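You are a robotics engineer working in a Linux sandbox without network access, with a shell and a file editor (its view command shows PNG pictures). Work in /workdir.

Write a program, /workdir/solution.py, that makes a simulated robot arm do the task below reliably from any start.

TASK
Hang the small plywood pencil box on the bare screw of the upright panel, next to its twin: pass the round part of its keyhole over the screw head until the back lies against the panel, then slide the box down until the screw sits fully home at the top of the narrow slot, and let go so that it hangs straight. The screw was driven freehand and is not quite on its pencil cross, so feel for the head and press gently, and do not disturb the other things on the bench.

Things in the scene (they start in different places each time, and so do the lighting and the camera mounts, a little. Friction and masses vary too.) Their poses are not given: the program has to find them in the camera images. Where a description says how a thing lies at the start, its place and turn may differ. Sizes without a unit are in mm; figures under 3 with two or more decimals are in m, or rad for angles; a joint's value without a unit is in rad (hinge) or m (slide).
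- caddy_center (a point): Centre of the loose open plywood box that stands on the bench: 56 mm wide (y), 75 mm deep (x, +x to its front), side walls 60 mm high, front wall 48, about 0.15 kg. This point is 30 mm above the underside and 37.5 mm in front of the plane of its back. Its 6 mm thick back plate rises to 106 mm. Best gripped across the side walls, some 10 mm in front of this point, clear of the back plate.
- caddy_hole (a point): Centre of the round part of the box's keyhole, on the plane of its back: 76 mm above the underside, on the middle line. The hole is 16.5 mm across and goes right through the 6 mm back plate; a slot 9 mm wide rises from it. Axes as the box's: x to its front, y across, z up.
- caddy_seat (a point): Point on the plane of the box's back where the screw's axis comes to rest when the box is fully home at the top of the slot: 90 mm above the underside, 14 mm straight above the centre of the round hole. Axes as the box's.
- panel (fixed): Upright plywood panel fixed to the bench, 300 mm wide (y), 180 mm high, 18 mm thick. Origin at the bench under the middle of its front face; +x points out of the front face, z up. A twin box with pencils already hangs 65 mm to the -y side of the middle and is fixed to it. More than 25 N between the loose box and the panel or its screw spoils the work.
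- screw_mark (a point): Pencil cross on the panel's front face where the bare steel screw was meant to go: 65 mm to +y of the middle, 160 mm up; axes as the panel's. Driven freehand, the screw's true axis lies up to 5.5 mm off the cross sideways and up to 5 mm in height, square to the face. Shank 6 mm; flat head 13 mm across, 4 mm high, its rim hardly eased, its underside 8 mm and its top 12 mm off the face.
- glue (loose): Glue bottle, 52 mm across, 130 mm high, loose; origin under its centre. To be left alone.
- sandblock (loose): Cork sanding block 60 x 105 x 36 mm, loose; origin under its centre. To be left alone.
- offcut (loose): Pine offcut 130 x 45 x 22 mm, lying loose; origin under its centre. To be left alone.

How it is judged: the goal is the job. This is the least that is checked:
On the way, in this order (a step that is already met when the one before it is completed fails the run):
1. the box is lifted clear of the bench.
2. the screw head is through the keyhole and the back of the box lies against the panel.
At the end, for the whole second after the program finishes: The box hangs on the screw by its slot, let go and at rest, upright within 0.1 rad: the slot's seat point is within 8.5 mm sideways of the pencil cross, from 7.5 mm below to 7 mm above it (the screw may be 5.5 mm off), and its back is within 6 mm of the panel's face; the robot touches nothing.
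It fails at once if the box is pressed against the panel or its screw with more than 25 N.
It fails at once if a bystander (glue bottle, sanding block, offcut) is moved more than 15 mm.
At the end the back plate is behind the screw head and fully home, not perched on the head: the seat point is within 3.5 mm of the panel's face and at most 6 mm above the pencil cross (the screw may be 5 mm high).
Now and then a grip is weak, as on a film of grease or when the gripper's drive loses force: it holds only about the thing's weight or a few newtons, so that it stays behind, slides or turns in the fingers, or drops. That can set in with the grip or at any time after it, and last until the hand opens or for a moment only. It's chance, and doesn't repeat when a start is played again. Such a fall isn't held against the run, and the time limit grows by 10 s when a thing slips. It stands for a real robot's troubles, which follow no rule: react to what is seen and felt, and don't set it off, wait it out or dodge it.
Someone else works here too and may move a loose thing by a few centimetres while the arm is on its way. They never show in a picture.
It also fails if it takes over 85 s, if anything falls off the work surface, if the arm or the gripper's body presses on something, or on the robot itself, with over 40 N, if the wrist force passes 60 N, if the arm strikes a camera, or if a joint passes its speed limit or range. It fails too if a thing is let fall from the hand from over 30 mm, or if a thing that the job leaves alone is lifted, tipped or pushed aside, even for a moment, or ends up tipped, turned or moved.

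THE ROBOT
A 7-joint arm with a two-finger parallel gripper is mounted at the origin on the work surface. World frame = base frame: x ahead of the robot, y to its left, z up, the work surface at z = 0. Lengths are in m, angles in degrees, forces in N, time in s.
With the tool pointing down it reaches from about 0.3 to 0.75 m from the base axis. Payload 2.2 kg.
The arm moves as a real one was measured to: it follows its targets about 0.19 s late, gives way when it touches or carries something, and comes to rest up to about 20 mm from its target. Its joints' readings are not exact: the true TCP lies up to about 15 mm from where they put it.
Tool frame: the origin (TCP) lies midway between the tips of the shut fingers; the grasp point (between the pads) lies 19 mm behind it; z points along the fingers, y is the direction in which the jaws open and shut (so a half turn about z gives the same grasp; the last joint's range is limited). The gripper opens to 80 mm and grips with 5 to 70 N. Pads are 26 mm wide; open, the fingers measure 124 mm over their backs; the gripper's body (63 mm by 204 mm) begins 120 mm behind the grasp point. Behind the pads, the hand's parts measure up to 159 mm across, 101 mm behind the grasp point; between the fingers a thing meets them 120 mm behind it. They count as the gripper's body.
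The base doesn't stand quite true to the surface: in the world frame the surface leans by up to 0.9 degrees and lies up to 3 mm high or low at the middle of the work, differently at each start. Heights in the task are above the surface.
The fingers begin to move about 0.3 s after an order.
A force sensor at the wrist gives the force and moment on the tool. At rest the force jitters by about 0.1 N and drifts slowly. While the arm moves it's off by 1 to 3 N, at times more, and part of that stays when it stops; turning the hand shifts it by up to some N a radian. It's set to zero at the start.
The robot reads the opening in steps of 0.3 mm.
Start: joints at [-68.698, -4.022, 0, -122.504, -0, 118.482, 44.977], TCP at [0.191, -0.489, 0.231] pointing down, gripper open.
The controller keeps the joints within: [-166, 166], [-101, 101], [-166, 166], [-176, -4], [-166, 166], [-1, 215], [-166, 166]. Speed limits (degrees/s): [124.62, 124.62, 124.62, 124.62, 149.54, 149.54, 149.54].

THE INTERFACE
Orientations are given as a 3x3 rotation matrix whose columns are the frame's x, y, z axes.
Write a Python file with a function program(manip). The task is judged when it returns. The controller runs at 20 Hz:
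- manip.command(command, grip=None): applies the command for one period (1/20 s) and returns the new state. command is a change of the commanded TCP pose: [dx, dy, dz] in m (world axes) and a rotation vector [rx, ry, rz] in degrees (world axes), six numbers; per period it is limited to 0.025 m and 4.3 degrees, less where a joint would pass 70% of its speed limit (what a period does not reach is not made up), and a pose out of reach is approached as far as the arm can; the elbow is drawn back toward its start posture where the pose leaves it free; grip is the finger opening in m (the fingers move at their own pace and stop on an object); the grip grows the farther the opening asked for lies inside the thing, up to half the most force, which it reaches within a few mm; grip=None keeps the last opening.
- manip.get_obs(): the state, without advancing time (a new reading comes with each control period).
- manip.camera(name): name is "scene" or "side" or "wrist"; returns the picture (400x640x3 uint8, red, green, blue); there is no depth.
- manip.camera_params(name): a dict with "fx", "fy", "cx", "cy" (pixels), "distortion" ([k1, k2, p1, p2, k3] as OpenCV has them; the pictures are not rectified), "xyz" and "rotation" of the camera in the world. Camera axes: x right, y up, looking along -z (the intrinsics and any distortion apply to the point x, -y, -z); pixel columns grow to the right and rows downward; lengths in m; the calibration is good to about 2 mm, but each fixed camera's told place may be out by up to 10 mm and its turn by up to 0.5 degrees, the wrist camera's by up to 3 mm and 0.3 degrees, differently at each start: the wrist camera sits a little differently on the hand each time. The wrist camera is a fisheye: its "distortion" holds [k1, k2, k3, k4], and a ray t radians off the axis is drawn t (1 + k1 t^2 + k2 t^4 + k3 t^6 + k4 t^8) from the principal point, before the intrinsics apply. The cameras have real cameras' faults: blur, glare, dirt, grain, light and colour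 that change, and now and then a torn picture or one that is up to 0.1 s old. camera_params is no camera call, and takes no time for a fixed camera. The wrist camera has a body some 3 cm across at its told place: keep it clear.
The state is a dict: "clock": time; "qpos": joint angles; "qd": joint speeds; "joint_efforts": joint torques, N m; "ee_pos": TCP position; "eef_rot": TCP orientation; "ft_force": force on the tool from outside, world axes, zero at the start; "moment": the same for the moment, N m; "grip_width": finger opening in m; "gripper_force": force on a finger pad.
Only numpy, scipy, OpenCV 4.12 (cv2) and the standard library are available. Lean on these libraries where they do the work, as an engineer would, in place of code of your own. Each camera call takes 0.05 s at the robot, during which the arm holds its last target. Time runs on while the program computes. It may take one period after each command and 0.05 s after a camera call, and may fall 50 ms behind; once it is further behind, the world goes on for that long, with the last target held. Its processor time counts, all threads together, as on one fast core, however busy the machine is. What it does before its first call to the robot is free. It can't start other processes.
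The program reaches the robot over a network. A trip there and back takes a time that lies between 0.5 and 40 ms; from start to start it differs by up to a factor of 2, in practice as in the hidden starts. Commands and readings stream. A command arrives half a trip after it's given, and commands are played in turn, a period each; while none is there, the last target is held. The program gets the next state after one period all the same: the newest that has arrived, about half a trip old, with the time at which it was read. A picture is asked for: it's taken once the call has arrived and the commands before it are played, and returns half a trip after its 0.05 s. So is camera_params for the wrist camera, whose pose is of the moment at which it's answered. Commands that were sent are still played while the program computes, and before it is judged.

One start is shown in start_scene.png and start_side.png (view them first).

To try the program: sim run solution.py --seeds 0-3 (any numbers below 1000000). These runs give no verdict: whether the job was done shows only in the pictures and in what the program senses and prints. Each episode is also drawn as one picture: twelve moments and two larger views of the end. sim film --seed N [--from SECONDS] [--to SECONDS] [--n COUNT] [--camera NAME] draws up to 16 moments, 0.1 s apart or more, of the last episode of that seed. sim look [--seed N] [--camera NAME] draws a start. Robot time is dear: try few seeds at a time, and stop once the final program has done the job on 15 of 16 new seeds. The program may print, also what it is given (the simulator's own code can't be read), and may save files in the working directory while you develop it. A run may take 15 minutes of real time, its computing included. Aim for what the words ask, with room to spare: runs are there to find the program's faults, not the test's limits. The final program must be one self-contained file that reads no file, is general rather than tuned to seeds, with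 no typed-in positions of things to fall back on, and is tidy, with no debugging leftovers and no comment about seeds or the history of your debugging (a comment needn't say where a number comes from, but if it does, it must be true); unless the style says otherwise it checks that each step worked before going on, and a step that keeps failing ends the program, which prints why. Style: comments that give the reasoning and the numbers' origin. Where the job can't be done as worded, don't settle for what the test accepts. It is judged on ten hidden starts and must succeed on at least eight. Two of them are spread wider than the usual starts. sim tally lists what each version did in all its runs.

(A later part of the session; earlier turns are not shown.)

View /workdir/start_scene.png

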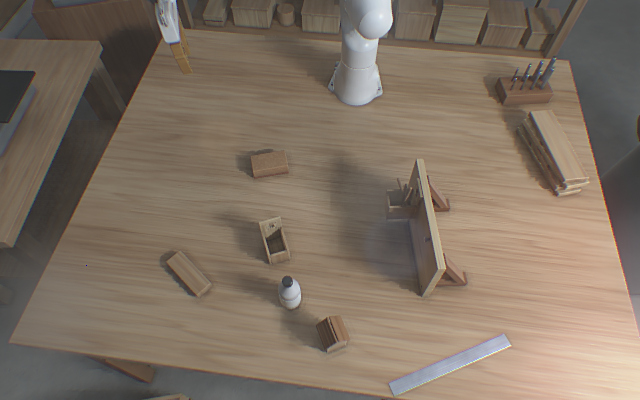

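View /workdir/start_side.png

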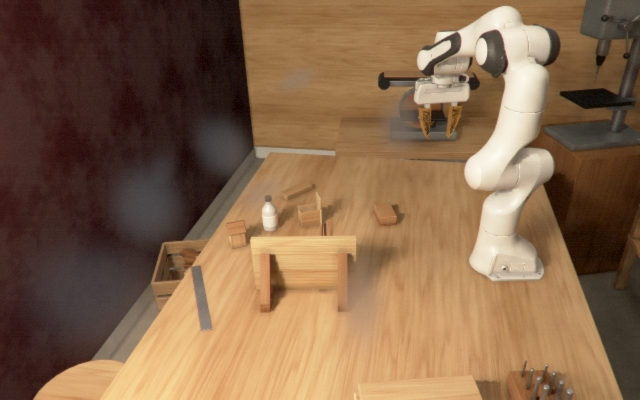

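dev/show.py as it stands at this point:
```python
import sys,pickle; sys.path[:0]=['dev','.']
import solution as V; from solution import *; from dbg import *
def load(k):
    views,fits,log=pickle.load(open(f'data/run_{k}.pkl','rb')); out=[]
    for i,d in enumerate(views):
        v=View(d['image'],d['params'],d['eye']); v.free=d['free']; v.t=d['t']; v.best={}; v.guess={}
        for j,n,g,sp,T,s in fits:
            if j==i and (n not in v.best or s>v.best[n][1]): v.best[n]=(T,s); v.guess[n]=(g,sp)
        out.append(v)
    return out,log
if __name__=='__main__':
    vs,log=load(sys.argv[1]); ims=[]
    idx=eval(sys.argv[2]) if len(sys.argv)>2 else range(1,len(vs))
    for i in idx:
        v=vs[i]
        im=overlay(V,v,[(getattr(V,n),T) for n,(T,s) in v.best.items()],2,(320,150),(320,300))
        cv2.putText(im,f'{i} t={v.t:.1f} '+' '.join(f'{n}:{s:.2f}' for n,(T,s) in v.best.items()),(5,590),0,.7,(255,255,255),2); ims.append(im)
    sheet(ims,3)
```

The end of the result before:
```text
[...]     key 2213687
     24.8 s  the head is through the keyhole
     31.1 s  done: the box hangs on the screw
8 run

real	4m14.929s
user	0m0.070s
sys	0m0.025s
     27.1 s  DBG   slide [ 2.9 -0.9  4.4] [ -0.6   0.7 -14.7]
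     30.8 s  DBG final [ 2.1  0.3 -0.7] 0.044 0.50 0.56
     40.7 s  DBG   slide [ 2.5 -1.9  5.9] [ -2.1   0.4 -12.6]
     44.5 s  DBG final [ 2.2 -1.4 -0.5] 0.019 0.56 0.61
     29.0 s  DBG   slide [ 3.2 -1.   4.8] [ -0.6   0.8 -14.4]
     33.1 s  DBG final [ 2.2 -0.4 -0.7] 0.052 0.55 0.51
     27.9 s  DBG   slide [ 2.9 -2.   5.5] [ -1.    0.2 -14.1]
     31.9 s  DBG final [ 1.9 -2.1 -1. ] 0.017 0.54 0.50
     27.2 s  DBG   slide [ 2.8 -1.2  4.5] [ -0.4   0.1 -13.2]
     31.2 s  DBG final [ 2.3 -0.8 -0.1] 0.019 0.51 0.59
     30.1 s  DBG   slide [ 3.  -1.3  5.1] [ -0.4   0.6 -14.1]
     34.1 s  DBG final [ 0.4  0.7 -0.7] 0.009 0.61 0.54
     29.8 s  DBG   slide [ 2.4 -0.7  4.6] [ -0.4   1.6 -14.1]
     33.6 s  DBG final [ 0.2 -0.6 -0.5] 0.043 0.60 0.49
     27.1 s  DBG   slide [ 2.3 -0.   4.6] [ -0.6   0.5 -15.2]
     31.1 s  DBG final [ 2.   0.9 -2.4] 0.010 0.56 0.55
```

```bash
cd /workdir; sed -n '/^seed 101/,/^seed 102/p' log1.txt | cut -c1-220; python3 - <<'E'
import sys; sys.path[:0]=['dev','.']
from show import *
np.set_printoptions(precision=1,suppress=True,linewidth=200)
ims=[]
for k in (2211080,2178595,2146811,2205003):
    vs,log=load(k); v=vs[-1]; rel=inv(v.best['PANEL'][0])@v.best['BOX'][0]; print(difference(rel,np.eye(4))*1e3)
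    ims.append(overlay(V,v,[(getattr(V,n),T) for n,(T,s) in v.best.items()],4,v.project(v.best['BOX'][0][:3,3])+[0,-12],(120,130)))
vs,log=load(2228301)
for i in (2,3,4,5):
    v=vs[i]; ims.append(overlay(V,v,[(getattr(V,n),T) for n,(T,s) in v.best.items()],2,(300,200),(240,260)))
sheet(ims,4)
for o in log:
    if 8<o['clock']<14: print(round(o['clock'],2),o['ee_pos']*1e3,o['ft_force'],round(o['grip_width'],4),round(o['gripper_force'],1))
E
```

View /workdir/m.png

```text
seed 101: ran (45.88 s, 1.43 s of it while the program computed)
  peaks (forces smoothed over 0.04 s; joint_speed as a share of its limit): {'wrist_N': 9.27, 'joint_speed': 0.47}
  printed:
    key 2228301
      0.9 s  DBG panel [ 0.46   0.173 -0.001] -83 0.56 box [ 0.555 -0.129  0.03 ] 77 0.49
      4.2 s  DBG box [(array([ 0.563, -0.138,  0.032]), 77, 0.55), (array([ 0.566, -0.122,  0.027]), -103, 0.37), (array([ 0.578, -0.136,  0.034]), -12, 0.32)]
      5.9 s  DBG track [-1.3  2.7  2.4 -0.7  8.1 15.5] 0.49
      8.7 s  DBG track [ -0.3   0.9   1.5  -4.4 -19.6  -3.7] 0.47
      9.4 s  DBG grip 0.0546 34.9 skew 0.2 lean 0
      9.4 s  DBG in hand [-2.4 -0.3 -1.1 21.7 -5.2  8.8] 0.48 34.9
     10.6 s  DBG in hand [ 0.4  0.1 -0.8  6.8  2.5 -9. ] 0.50 9.9
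     10.6 s  the grip has lost its force
     15.0 s  DBG panel [  3.9 -17.    4.7  -5.    8.7  -1.9] 0.66
     15.3 s  DBG box [(array([ 0.561, -0.137,  0.034]), 79, 0.57), (array([ 0.565, -0.121,  0.025]), -99, 0.38), (array([ 0.562, -0.137,  0.034]), -99, 0.34)]
     17.1 s  DBG track [ -1.    2.7   0.6  -0.4 -11.5   1.8] 0.50
     19.8 s  DBG track [-0.4  2.3  1.   1.6 -9.1  0.9] 0.47
     20.5 s  DBG grip 0.0540 35.0 skew -0.0 lean 0
     20.6 s  DBG in hand [-1.7  0.1 -1.2  4.7  0.9 -5.4] 0.49 35.0
     21.8 s  DBG in hand [ 0.1  0.1 -0.2  3.   0.7 -8. ] 0.52 35.0
     21.8 s  the box is lifted
     27.2 s  DBG panel [  4.1   9.2  -5.  -11.2 -40.4  13.6] 0.51
     27.2 s  DBG in hand [ 0.1 -0.4 -0.1  3.3 -3.8  7. ] 0.62 35.0
     30.0 s  DBG panel [ -3.   -1.2  -2.1  -5.2  -1.6 -10.7] 0.53
     30.0 s  DBG in hand [ 0.1  0.  -0.8  0.9 -0.4 -0.3] 0.57 35.0
     30.0 s  DBG hole off [70.8  4.7  3.4] F [ 0.2  0.  -1.5]
     30.0 s  DBG screw [ 0.  -2.5  3.5] 0.95 own [ 0.  -2.5  3.5] 0.95
     32.2 s  DBG panel [ 1.   4.7  1.5  1.1 -1.9  9.1] 0.56
     32.2 s  DBG in hand [ 0.  -0.   0.8 -1.9  2.1  1.9] 0.64 35.0
     32.2 s  DBG hole off [54.6 -2.  -2. ] F [ 0.5 -0.  -1.1]
     32.2 s  DBG screw [ 0.5 -1.8  4.2] 1.82 own [ 0.  -2.5 -7. ] 0.90
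     34.0 s  DBG panel [ 1.2  0.5  1.   7.8 -1.1 -3.8] 0.48
     34.0 s  DBG in hand [ 0.7  0.1 -0.6  1.8  5.8 -0.6] 0.54 35.0
     34.0 s  DBG hole off [19.3 -0.7 -0.2] F [ 0.2 -0.1 -1.3]
     38.2 s  DBG   press [ 1.4  0.2 -0.3] [-1.6  0.9 -0.1] 0.0
     38.4 s  DBG   press [ 2.2  0.2 -0.6] [-1.7  0.8 -0.2] 0.0
     38.9 s  DBG panel [-0.3  0.5 -0.4  4.2 -0.6 -3.3] 0.41
     38.9 s  DBG in hand [-0.6  0.1  0.8 -0.4  1.8  2.6] 0.60 35.0
     38.9 s  DBG hole off [-1.4  1.3 -0.5] F [ 2.4  0.5 -0.7]
     38.9 s  the head is through the keyhole
     40.7 s  DBG   slide [ 2.5 -1.9  5.9] [ -2.1   0.4 -12.6]
     44.5 s  DBG final [ 2.2 -1.4 -0.5] 0.019 0.56 0.61
     44.5 s  done: the box hangs on the screw
seed 102: ran (34.37 s, 1.0 s of it while the program computed)
seed 101 drawn, picture: /workdir/pics/film_44_101.png
seed 102 drawn, picture: /workdir/pics/film_44_102.png
[38.6 72.  99.2 40.9 16.9 -7.5]
[38.4 69.5 98.  48.3 20.4 -1.3]
[ 38.3  72.   95.7  42.  -10.1   4.6]
[ 38.8  63.3 100.3   9.7  16.2   1.5]
8.03 [ 561.4 -138.1   34.3] [-0.   0.2  0.2] 0.0731 0.0
8.08 [ 561.5 -138.2   34.4] [-0.   0.2  0.1] 0.0731 0.0
8.13 [ 561.5 -138.3   34.4] [-0.   0.1  0.2] 0.0731 0.0
8.18 [ 561.5 -138.3   34.4] [-0.1  0.1  0.2] 0.0731 0.0
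8.23 [ 561.5 -138.3   34.4] [-0.2  0.2  0.2] 0.0731 0.0
8.28 [ 561.5 -138.3   34.3] [-0.1  0.2  0.1] 0.0731 0.0
8.33 [ 561.4 -138.2   34.2] [0.1 0.1 0.1] 0.0731 0.0
8.38 [ 561.3 -138.2   34.1] [ 0.5  0.4 -0.1] 0.0731 0.0
8.43 [ 561.2 -138.3   33.9] [0.3 0.2 0.1] 0.0731 0.0
8.48 [ 561.1 -138.4   33.7] [0.1 0.  0. ] 0.0731 0.0
8.71 [ 560.5 -138.7   32.8] [0.2 0.  0.2] 0.0731 0.0
8.76 [ 560.5 -138.7   32.7] [0.1 0.1 0.1] 0.0731 0.0
8.81 [ 560.5 -138.6   32.7] [-0.   0.2  0.2] 0.0731 0.0
8.86 [ 560.5 -138.6   32.7] [0.1 0.2 0. ] 0.0731 0.0
8.91 [ 560.5 -138.6   32.7] [ 0.   0.2 -0. ] 0.0731 0.0
8.96 [ 560.5 -138.7   32.7] [0.  0.2 0.1] 0.0731 0.0
9.01 [ 560.4 -138.9   32.7] [-0.   0.1  0.3] 0.0714 0.0
9.06 [ 560.4 -139.    32.7] [0.  0.1 0.1] 0.0675 0.0
9.11 [ 560.4 -139.1   32.7] [-0.   0.2  0.3] 0.063 0.0
9.16 [ 560.3 -139.1   32.6] [-0.1  0.3 -0. ] 0.0582 0.0
9.21 [ 560.5 -139.1   32.7] [ 0.4  0.2 -0.6] 0.0546 34.9
9.26 [ 560.5 -139.1   32.7] [-0.1  0.1  0.3] 0.0546 34.9
9.31 [ 560.5 -139.1   32.7] [-0.3  0.3  0.8] 0.0546 34.9
9.36 [ 560.5 -139.1   32.7] [-0.   0.5  0.6] 0.0546 34.9
9.47 [ 560.5 -139.1   32.7] [-0.1  0.4  0.9] 0.0546 34.9
9.52 [ 560.5 -139.1   32.7] [-0.3  0.4  1. ] 0.0546 34.9
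9.57 [ 560.5 -139.1   32.7] [-0.3  0.4  1.2] 0.0546 34.9
9.62 [ 560.5 -139.1   32.8] [-0.1  0.3 -1.1] 0.0546 34.9
9.67 [ 560.6 -139.1   32.8] [-0.1  0.2 -1.3] 0.0546 34.9
9.72 [ 560.7 -139.1   33.1] [ 0.1  0.5 -1.4] 0.0546 34.9
9.77 [ 560.8 -139.2   33.9] [ 0.1  0.1 -1.4] 0.0546 34.9
9.82 [ 560.9 -139.3   35.3] [-0.3 -0.  -0.6] 0.0546 34.9
9.87 [ 561.2 -139.4   37.4] [-0.2  0.2 -1. ] 0.0546 34.9
9.92 [ 561.6 -139.7   40. ] [ 0.4 -0.  -0.4] 0.0546 34.9
9.97 [ 561.9 -139.8   43. ] [ 0.4  0.2 -1.2] 0.0546 34.9
10.02 [ 562.  -139.9   46.1] [-0.1 -0.1 -1.3] 0.0546 34.9
10.07 [ 562.  -140.    49.1] [-0.1  0.3 -1.2] 0.0546 34.9
10.12 [ 562.  -140.    51.7] [-0.1  0.  -1.2] 0.0546 34.9
10.17 [ 562.  -139.9   53.8] [-0.1 -0.4 -1. ] 0.0546 34.9
10.22 [ 562.  -139.8   55.4] [ 0.4 -0.2 -1.2] 0.0546 34.9
10.27 [ 562.  -139.6   56.4] [ 0.5  0.1 -1.3] 0.0546 34.9
10.32 [ 561.9 -139.4   56.9] [ 0.2  0.2 -1.1] 0.0546 34.9
10.37 [ 561.8 -139.1   57.1] [ 0.3  0.1 -1. ] 0.0546 34.9
10.42 [ 561.7 -138.9   57. ] [ 0.1  0.1 -1.2] 0.0546 34.9
10.64 [ 560.7 -138.2   56.3] [-0.2  0.3 -1.3] 0.054 35.0
10.69 [ 560.6 -138.3   56.2] [-0.   0.3 -1.6] 0.054 35.0
10.74 [ 560.6 -138.4   56.2] [ 0.1 -0.1 -1.4] 0.054 35.0
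10.79 [ 560.6 -138.4   56.2] [ 0.2 -0.1 -1.4] 0.054 35.0
10.84 [ 560.5 -138.5   56.1] [ 0.3 -0.  -1.2] 0.054 35.0
10.89 [ 560.3 -138.4   55.6] [ 0.2  0.1 -1.4] 0.054 35.0
10.94 [ 559.9 -138.3   54.7] [-0.1  0.3 -1.1] 0.054 35.0
10.99 [ 559.4 -138.1   53.4] [ 0.4  0.1 -1.1] 0.054 35.0
11.04 [ 559.  -137.9   51.6] [-0.2  0.1 -1.2] 0.054 35.0
11.09 [ 558.6 -137.8   49.5] [ 0.2 -0.5 -0.6] 0.054 35.0
11.14 [ 558.3 -137.7   47.1] [ 0.1  0.1 -0.9] 0.054 35.0
11.19 [ 558.1 -137.7   44.5] [-0.7 -0.  -0.3] 0.054 35.0
11.24 [ 557.9 -137.7   41.9] [-0.5 -0.5 -1. ] 0.054 35.0
11.29 [ 557.9 -137.8   39.2] [-1.1 -0.4 -1.4] 0.054 35.0
11.34 [ 558.  -137.8   36.8] [-6.6  1.3 18. ] 0.054 35.0
11.39 [ 558.7 -138.    37.2] [0.2 0.1 2.2] 0.054 35.0
11.44 [ 559.2 -138.1   37.1] [-1.2  0.7  4.7] 0.054 35.0
11.49 [ 559.2 -138.1   37.2] [-0.5  0.5  1.8] 0.054 35.0
11.54 [ 559.2 -138.1   37.2] [-0.5  0.3  1.8] 0.054 35.0
11.59 [ 559.2 -138.1   37.2] [-0.4  0.2  1.2] 0.054 35.0
11.64 [ 559.3 -138.1   37.3] [-0.5  0.3  1.2] 0.054 35.0
11.69 [ 559.3 -138.1   37.3] [-0.4  0.2  1.3] 0.054 35.0
11.74 [ 559.3 -138.1   37.3] [-0.4  0.3  1.3] 0.054 35.0
11.79 [ 559.3 -138.1   37.3] [-0.5  0.2  1.1] 0.054 35.0
11.84 [ 559.3 -138.1   37.3] [-0.5  0.3  1.2] 0.054 35.0
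11.89 [ 559.3 -138.1   37.3] [-0.3  0.3  1.1] 0.054 35.0
11.94 [ 559.3 -138.1   37.3] [-0.5  0.3  1.2] 0.054 35.0
11.99 [ 559.3 -138.1   37.3] [-0.4  0.3  1.2] 0.054 35.0
12.04 [ 559.3 -138.1   37.3] [-0.3  0.4  1.1] 0.054 35.0
12.09 [ 559.3 -138.1   37.3] [-0.2  0.3  1.2] 0.0557 4.8
12.14 [ 559.1 -138.2   37.2] [-0.3  0.3 -0. ] 0.0594 0.0
12.19 [ 559.1 -138.2   37.2] [-0.2  0.   0.1] 0.0641 0.0
12.24 [ 559.  -138.4   37.2] [-0.1 -0.1  0. ] 0.0689 0.0
12.29 [ 559.  -138.5   37.2] [ 0. -0.  0.] 0.0714 0.0
12.34 [ 559.  -138.5   37.2] [ 0.2  0.2 -0. ] 0.0725 0.0
12.39 [ 559.  -138.5   37.2] [0.1 0.2 0.1] 0.0728 0.0
12.44 [ 559.  -138.5   37.2] [0.1 0.2 0.1] 0.0728 0.0
12.49 [ 559.  -138.4   37.2] [-0.   0.2  0.1] 0.0731 0.0
12.54 [ 559.  -138.4   37.2] [-0.1 -0.1 -0. ] 0.0731 0.0
12.59 [ 559.  -138.4   37.2] [ 0.   0.2 -0.1] 0.0731 0.0
12.64 [ 559.  -138.4   37.2] [ 0.1  0.2 -0. ] 0.0731 0.0
12.69 [ 559.  -138.5   37.2] [-0.1  0.2 -0.2] 0.0731 0.0
12.74 [ 559.1 -138.7   37.5] [-0.   0.4  0. ] 0.0731 0.0
12.79 [ 559.2 -138.8   38.2] [ 0.4  0.4 -0.4] 0.0731 0.0
12.84 [ 559.2 -138.7   39.6] [ 0.1  0.5 -0.2] 0.0731 0.0
12.89 [ 559.3 -138.8   41.9] [-0.3  0.3 -0.8] 0.0731 0.0
12.94 [ 559.6 -139.    45.2] [ 0.1 -0.1 -1. ] 0.0731 0.0
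12.99 [ 560.  -139.3   49.5] [ 0.4  0.4 -0.6] 0.0731 0.0
13.04 [ 560.4 -139.6   54.9] [-0.1  0.2 -0.1] 0.0731 0.0
13.09 [ 560.9 -139.8   61.2] [-1.1  0.1 -0.5] 0.0731 0.0
13.14 [ 561.3 -140.1   68.2] [-0.3 -0.7 -0.6] 0.0731 0.0
13.19 [ 561.6 -140.4   76. ] [ 1.  -0.3 -0.4] 0.0731 0.0
13.24 [ 561.8 -140.6   84.3] [ 0.1 -0.3 -0. ] 0.0731 0.0
13.29 [ 562.  -140.8   93.1] [-0.7  0.1 -0.2] 0.0731 0.0
13.34 [ 562.1 -141.   102.2] [-0.2  0.2 -0. ] 0.0731 0.0
13.39 [ 562.1 -141.1  111.6] [-0.3 -1.2  1.6] 0.0731 0.0
13.44 [ 562.1 -141.1  121. ] [0.1 0.1 1. ] 0.0731 0.0
13.49 [ 562.  -141.1  130.6] [-0.6 -1.6  1. ] 0.0731 0.0
13.54 [ 561.8 -141.1  140. ] [-0.3 -1.5  1. ] 0.0731 0.0
13.59 [ 561.6 -141.   149.4] [ 0.1 -0.5 -0.3] 0.0731 0.0
13.64 [ 561.4 -141.   158.5] [ 0.1 -0.8  0.2] 0.0731 0.0
13.69 [ 561.2 -141.   167.3] [-0.8  0.6 -0. ] 0.0731 0.0
13.74 [ 561.  -140.9  175.8] [-0.2 -0.5  0.5] 0.0731 0.0
13.79 [ 560.8 -140.8  183.8] [ 0.   0.3 -0.2] 0.0731 0.0
13.84 [ 560.6 -140.7  191.3] [-0.3 -0.5  0.8] 0.0731 0.0
13.89 [ 560.4 -140.6  198.2] [-0.2  0.3  1. ] 0.0731 0.0
13.94 [ 560.2 -140.6  204.4] [-0.5  1.1 -0.1] 0.0731 0.0
13.99 [ 560.1 -140.6  209.8] [-0.2 -0.2  0.1] 0.0731 0.0
```

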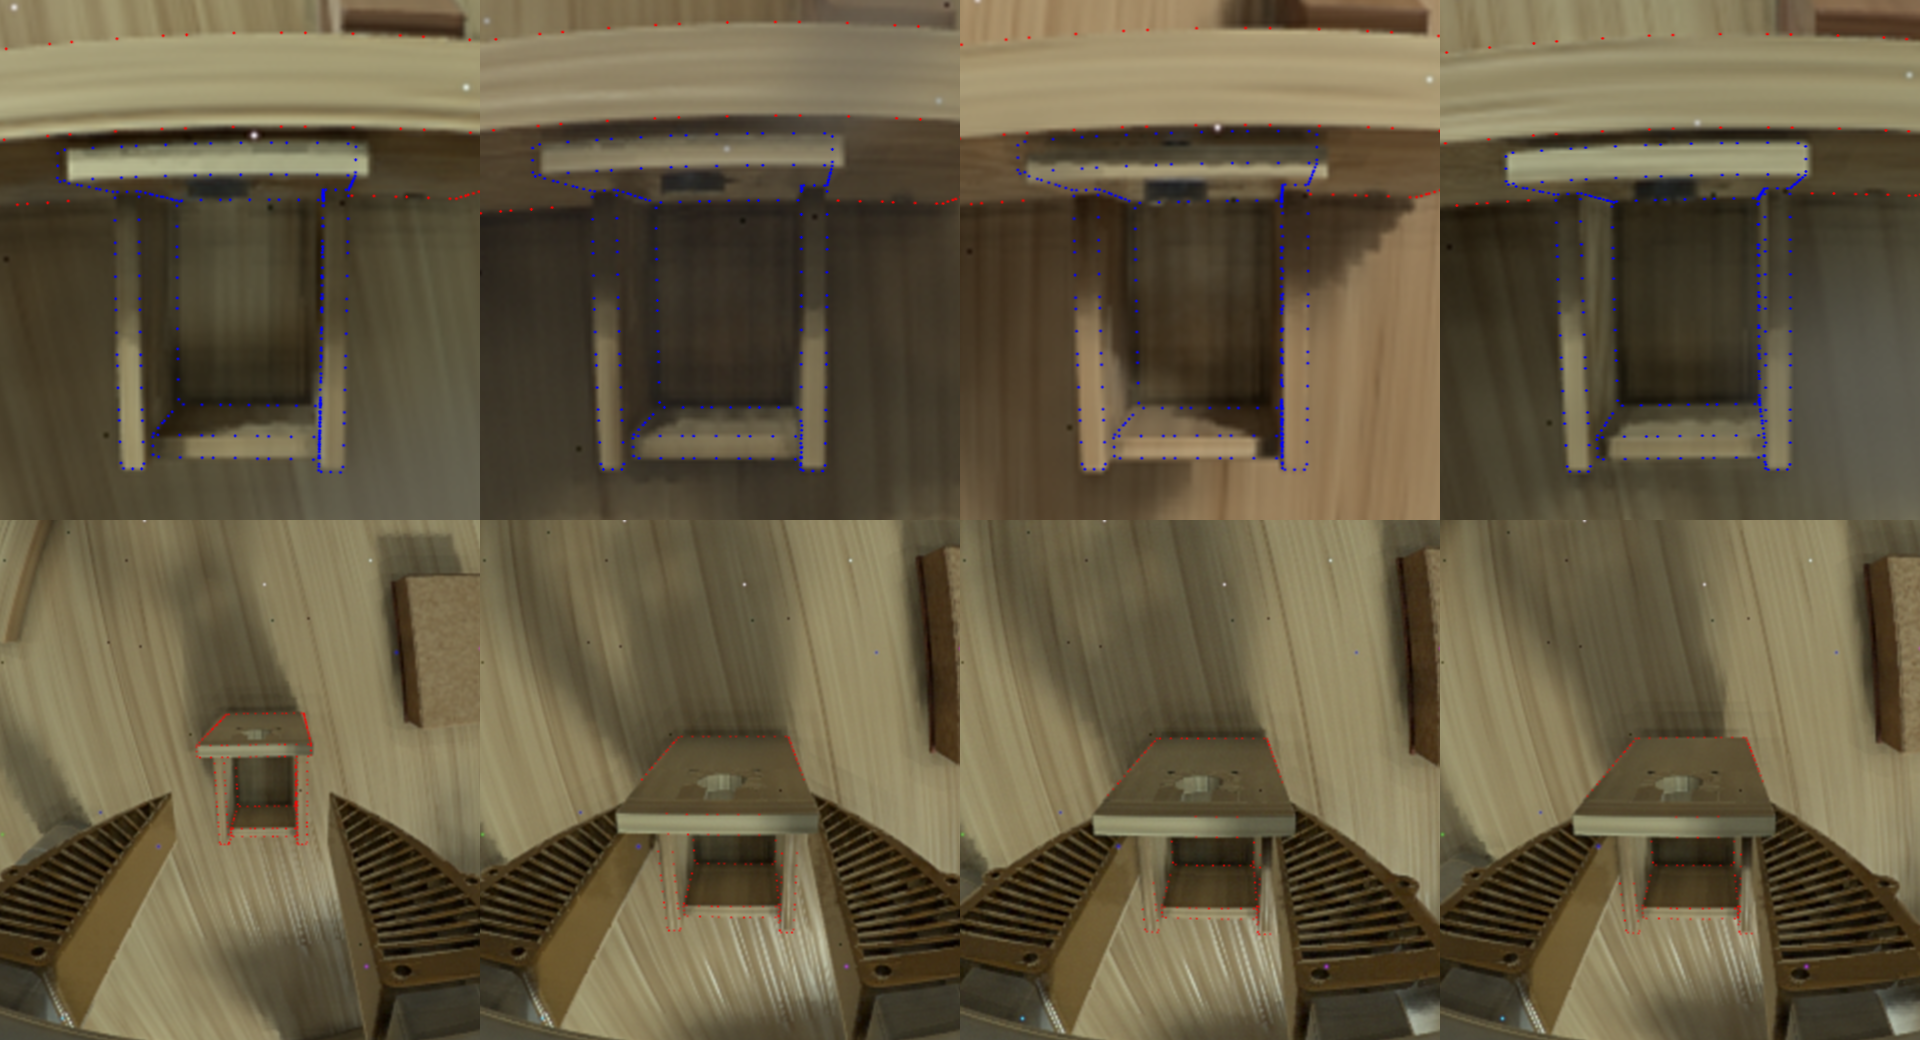

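```bash
cd /workdir; cat > dev/t7.py <<'E'
import sys,glob,pickle; sys.path[:0]=['dev','.']
from show import *
np.set_printoptions(precision=2,suppress=True,linewidth=200)
SB=Shape(np.array([[(-30,-52.5,0),(30,52.5,36)]])*MM,.015)
for f in sorted(glob.glob('data/run_*')):
    vs,log=load(f[9:-4]); v=vs[0]; box,s=v.best['BOX']; P=v.best['PANEL'][0]
    v.free[3:-3,3:-3]=1
    v.cover(apply(P, corners((-110, -160, 0), (0, 160, 180)))); v.cover(apply(P, corners((0, -100, 60), (85, -30, 200))))
    sb,ss=locate(v,SB,pose([.37,-.16,0]),(.1,.12),.003,np.radians(np.arange(0,180,6)),3,spread(2,2,.5,3))[0]
    q=apply(inv(sb),box[:3,3])[:2]; dc=np.linalg.norm(np.maximum(np.abs(q)-[.03,.0525],0))
    v.cover(apply(box,corners((-40,-30,-30),(40,30,76))))
    fp,fs=locate(v, BOX, pose([.52, 0, .03]), (.28, .48), 3 * MM, np.radians(np.arange(0, 360, 10)), 6, spread(2, 2, .5, 4))[0]
    w=vs[1]; wb,ws=w.best['BOX']
    f2=locate(w,BOX,upright([*sb[:2,3],wb[2,3]],0),(.05,.05),.002,np.radians(np.arange(0,360,8)),4,spread(4,10,1.5,4))[0]
    q=np.array([o['qpos'] for o in log])
    print(f[9:-4],'scene %.2f false %.2f'%(s,fs),fp[:2,3],'wrist %.2f block-as-box %.2f (%.0f)'%(ws,f2[1],np.linalg.norm(f2[0][:3,3]-wb[:3,3])*1e3),'centre->block %.0f (%.2f)'%(dc*1e3,ss),'q7',np.abs(q[:,6]).max().round(),'q3',np.abs(q[:,2]).max().round(),'q4',q[:,3].max().round(), 'minF',min([o['gripper_force'] for o in log if .053<o['grip_width']<.0555]+[99]))
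E
python3 dev/t7.py
```

```text
2112030 scene 0.45 false 0.41 [ 0.67 -0.33] wrist 0.51 block-as-box 0.25 (119) centre->block 80 (0.61) q7 158.0 q3 8.0 q4 -118.0 minF 34.99743861146271
2123560 scene 0.38 false 0.34 [ 0.73 -0.08] wrist 0.58 block-as-box 0.00 (278) centre->block 227 (0.59) q7 88.0 q3 15.0 q4 -97.0 minF 28.774000075645745
2136143 scene 0.46 false 0.40 [ 0.71 -0.39] wrist 0.58 block-as-box 0.26 (214) centre->block 169 (0.46) q7 53.0 q3 16.0 q4 -74.0 minF 34.94915887713432
2146811 scene 0.46 false 0.32 [ 0.69 -0.35] wrist 0.56 block-as-box 0.27 (154) centre->block 127 (0.58) q7 131.0 q3 15.0 q4 -102.0 minF 34.97119892388582
2157325 scene 0.54 false 0.29 [ 0.72 -0.42] wrist 0.59 block-as-box 0.19 (217) centre->block 202 (0.54) q7 73.0 q3 18.0 q4 -98.0 minF 34.99188437475823
2165523 scene 0.49 false 0.43 [ 0.7 -0.3] wrist 0.54 block-as-box 0.24 (139) centre->block 85 (0.65) q7 88.0 q3 14.0 q4 -123.0 minF 34.97835248708725
2171008 scene 0.50 false 0.33 [ 0.39 -0.16] wrist 0.48 block-as-box 0.28 (108) centre->block 91 (0.66) q7 53.0 q3 13.0 q4 -110.0 minF 34.80998083949089
2177432 scene 0.45 false 0.33 [ 0.73 -0.41] wrist 0.57 block-as-box 0.29 (265) centre->block 270 (0.55) q7 67.0 q3 20.0 q4 -88.0 minF 34.981954023242
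2178595 scene 0.57 false 0.39 [ 0.7  -0.36] wrist 0.49 block-as-box 0.23 (95) centre->block 96 (0.59) q7 101.0 q3 19.0 q4 -117.0 minF 34.998475313186646
2180441 scene 0.45 false 0.37 [ 0.69 -0.33] wrist 0.55 block-as-box 0.33 (107) centre->block 76 (0.55) q7 87.0 q3 20.0 q4 -123.0 minF 0.0
2181881 scene 0.52 false 0.27 [ 0.38 -0.1 ] wrist 0.53 block-as-box 0.36 (203) centre->block 191 (0.58) q7 97.0 q3 21.0 q4 -105.0 minF 34.98451843857765
2182490 scene 0.52 false 0.43 [ 0.73 -0.37] wrist 0.56 block-as-box 0.29 (318) centre->block 288 (0.63) q7 139.0 q3 23.0 q4 -93.0 minF 34.922091364860535
2183530 scene 0.48 false 0.28 [ 0.74 -0.12] wrist 0.54 block-as-box 0.20 (107) centre->block 80 (0.50) q7 101.0 q3 39.0 q4 -31.0 minF 0.0
2185100 scene 0.54 false 0.40 [ 0.74 -0.32] wrist 0.44 block-as-box 0.27 (123) centre->block 96 (0.63) q7 68.0 q3 14.0 q4 -114.0 minF 34.99674083199352
2185317 scene 0.58 false 0.26 [ 0.39 -0.2 ] wrist 0.55 block-as-box 0.35 (148) centre->block 82 (0.61) q7 45.0 q3 15.0 q4 -114.0 minF 34.94919162243605
2186167 scene 0.49 false 0.39 [ 0.72 -0.37] wrist 0.53 block-as-box 0.18 (138) centre->block 107 (0.66) q7 109.0 q3 9.0 q4 -109.0 minF 34.98774189502001
2197833 scene 0.54 false 0.40 [ 0.4  -0.21] wrist 0.57 block-as-box 0.25 (248) centre->block 209 (0.57) q7 63.0 q3 16.0 q4 -84.0 minF 0.0
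2201213 scene 0.52 false 0.32 [ 0.69 -0.08] wrist 0.58 block-as-box 0.33 (194) centre->block 160 (0.48) q7 157.0 q3 14.0 q4 -109.0 minF 34.97374473139644
2201802 scene 0.52 false 0.41 [ 0.74 -0.36] wrist 0.51 block-as-box 0.32 (158) centre->block 125 (0.56) q7 72.0 q3 16.0 q4 -108.0 minF 0.0
2205003 scene 0.48 false 0.41 [ 0.71 -0.32] wrist 0.59 block-as-box 0.20 (201) centre->block 166 (0.61) q7 91.0 q3 20.0 q4 -92.0 minF 34.98035341501236
2211080 scene 0.47 false 0.32 [ 0.37 -0.12] wrist 0.54 block-as-box 0.31 (185) centre->block 148 (0.57) q7 71.0 q3 18.0 q4 -112.0 minF 34.97031178325415
2213687 scene 0.52 false 0.32 [ 0.42 -0.09] wrist 0.53 block-as-box 0.31 (263) centre->block 218 (0.62) q7 82.0 q3 16.0 q4 -93.0 minF 34.99070760793984
2218342 scene 0.55 false 0.29 [ 0.39 -0.16] wrist 0.48 block-as-box 0.24 (128) centre->block 107 (0.70) q7 80.0 q3 13.0 q4 -114.0 minF 34.989967346191406
2228301 scene 0.49 false 0.30 [ 0.72 -0.1 ] wrist 0.55 block-as-box 0.24 (149) centre->block 108 (0.58) q7 137.0 q3 24.0 q4 -113.0 minF 34.88269731402397
```

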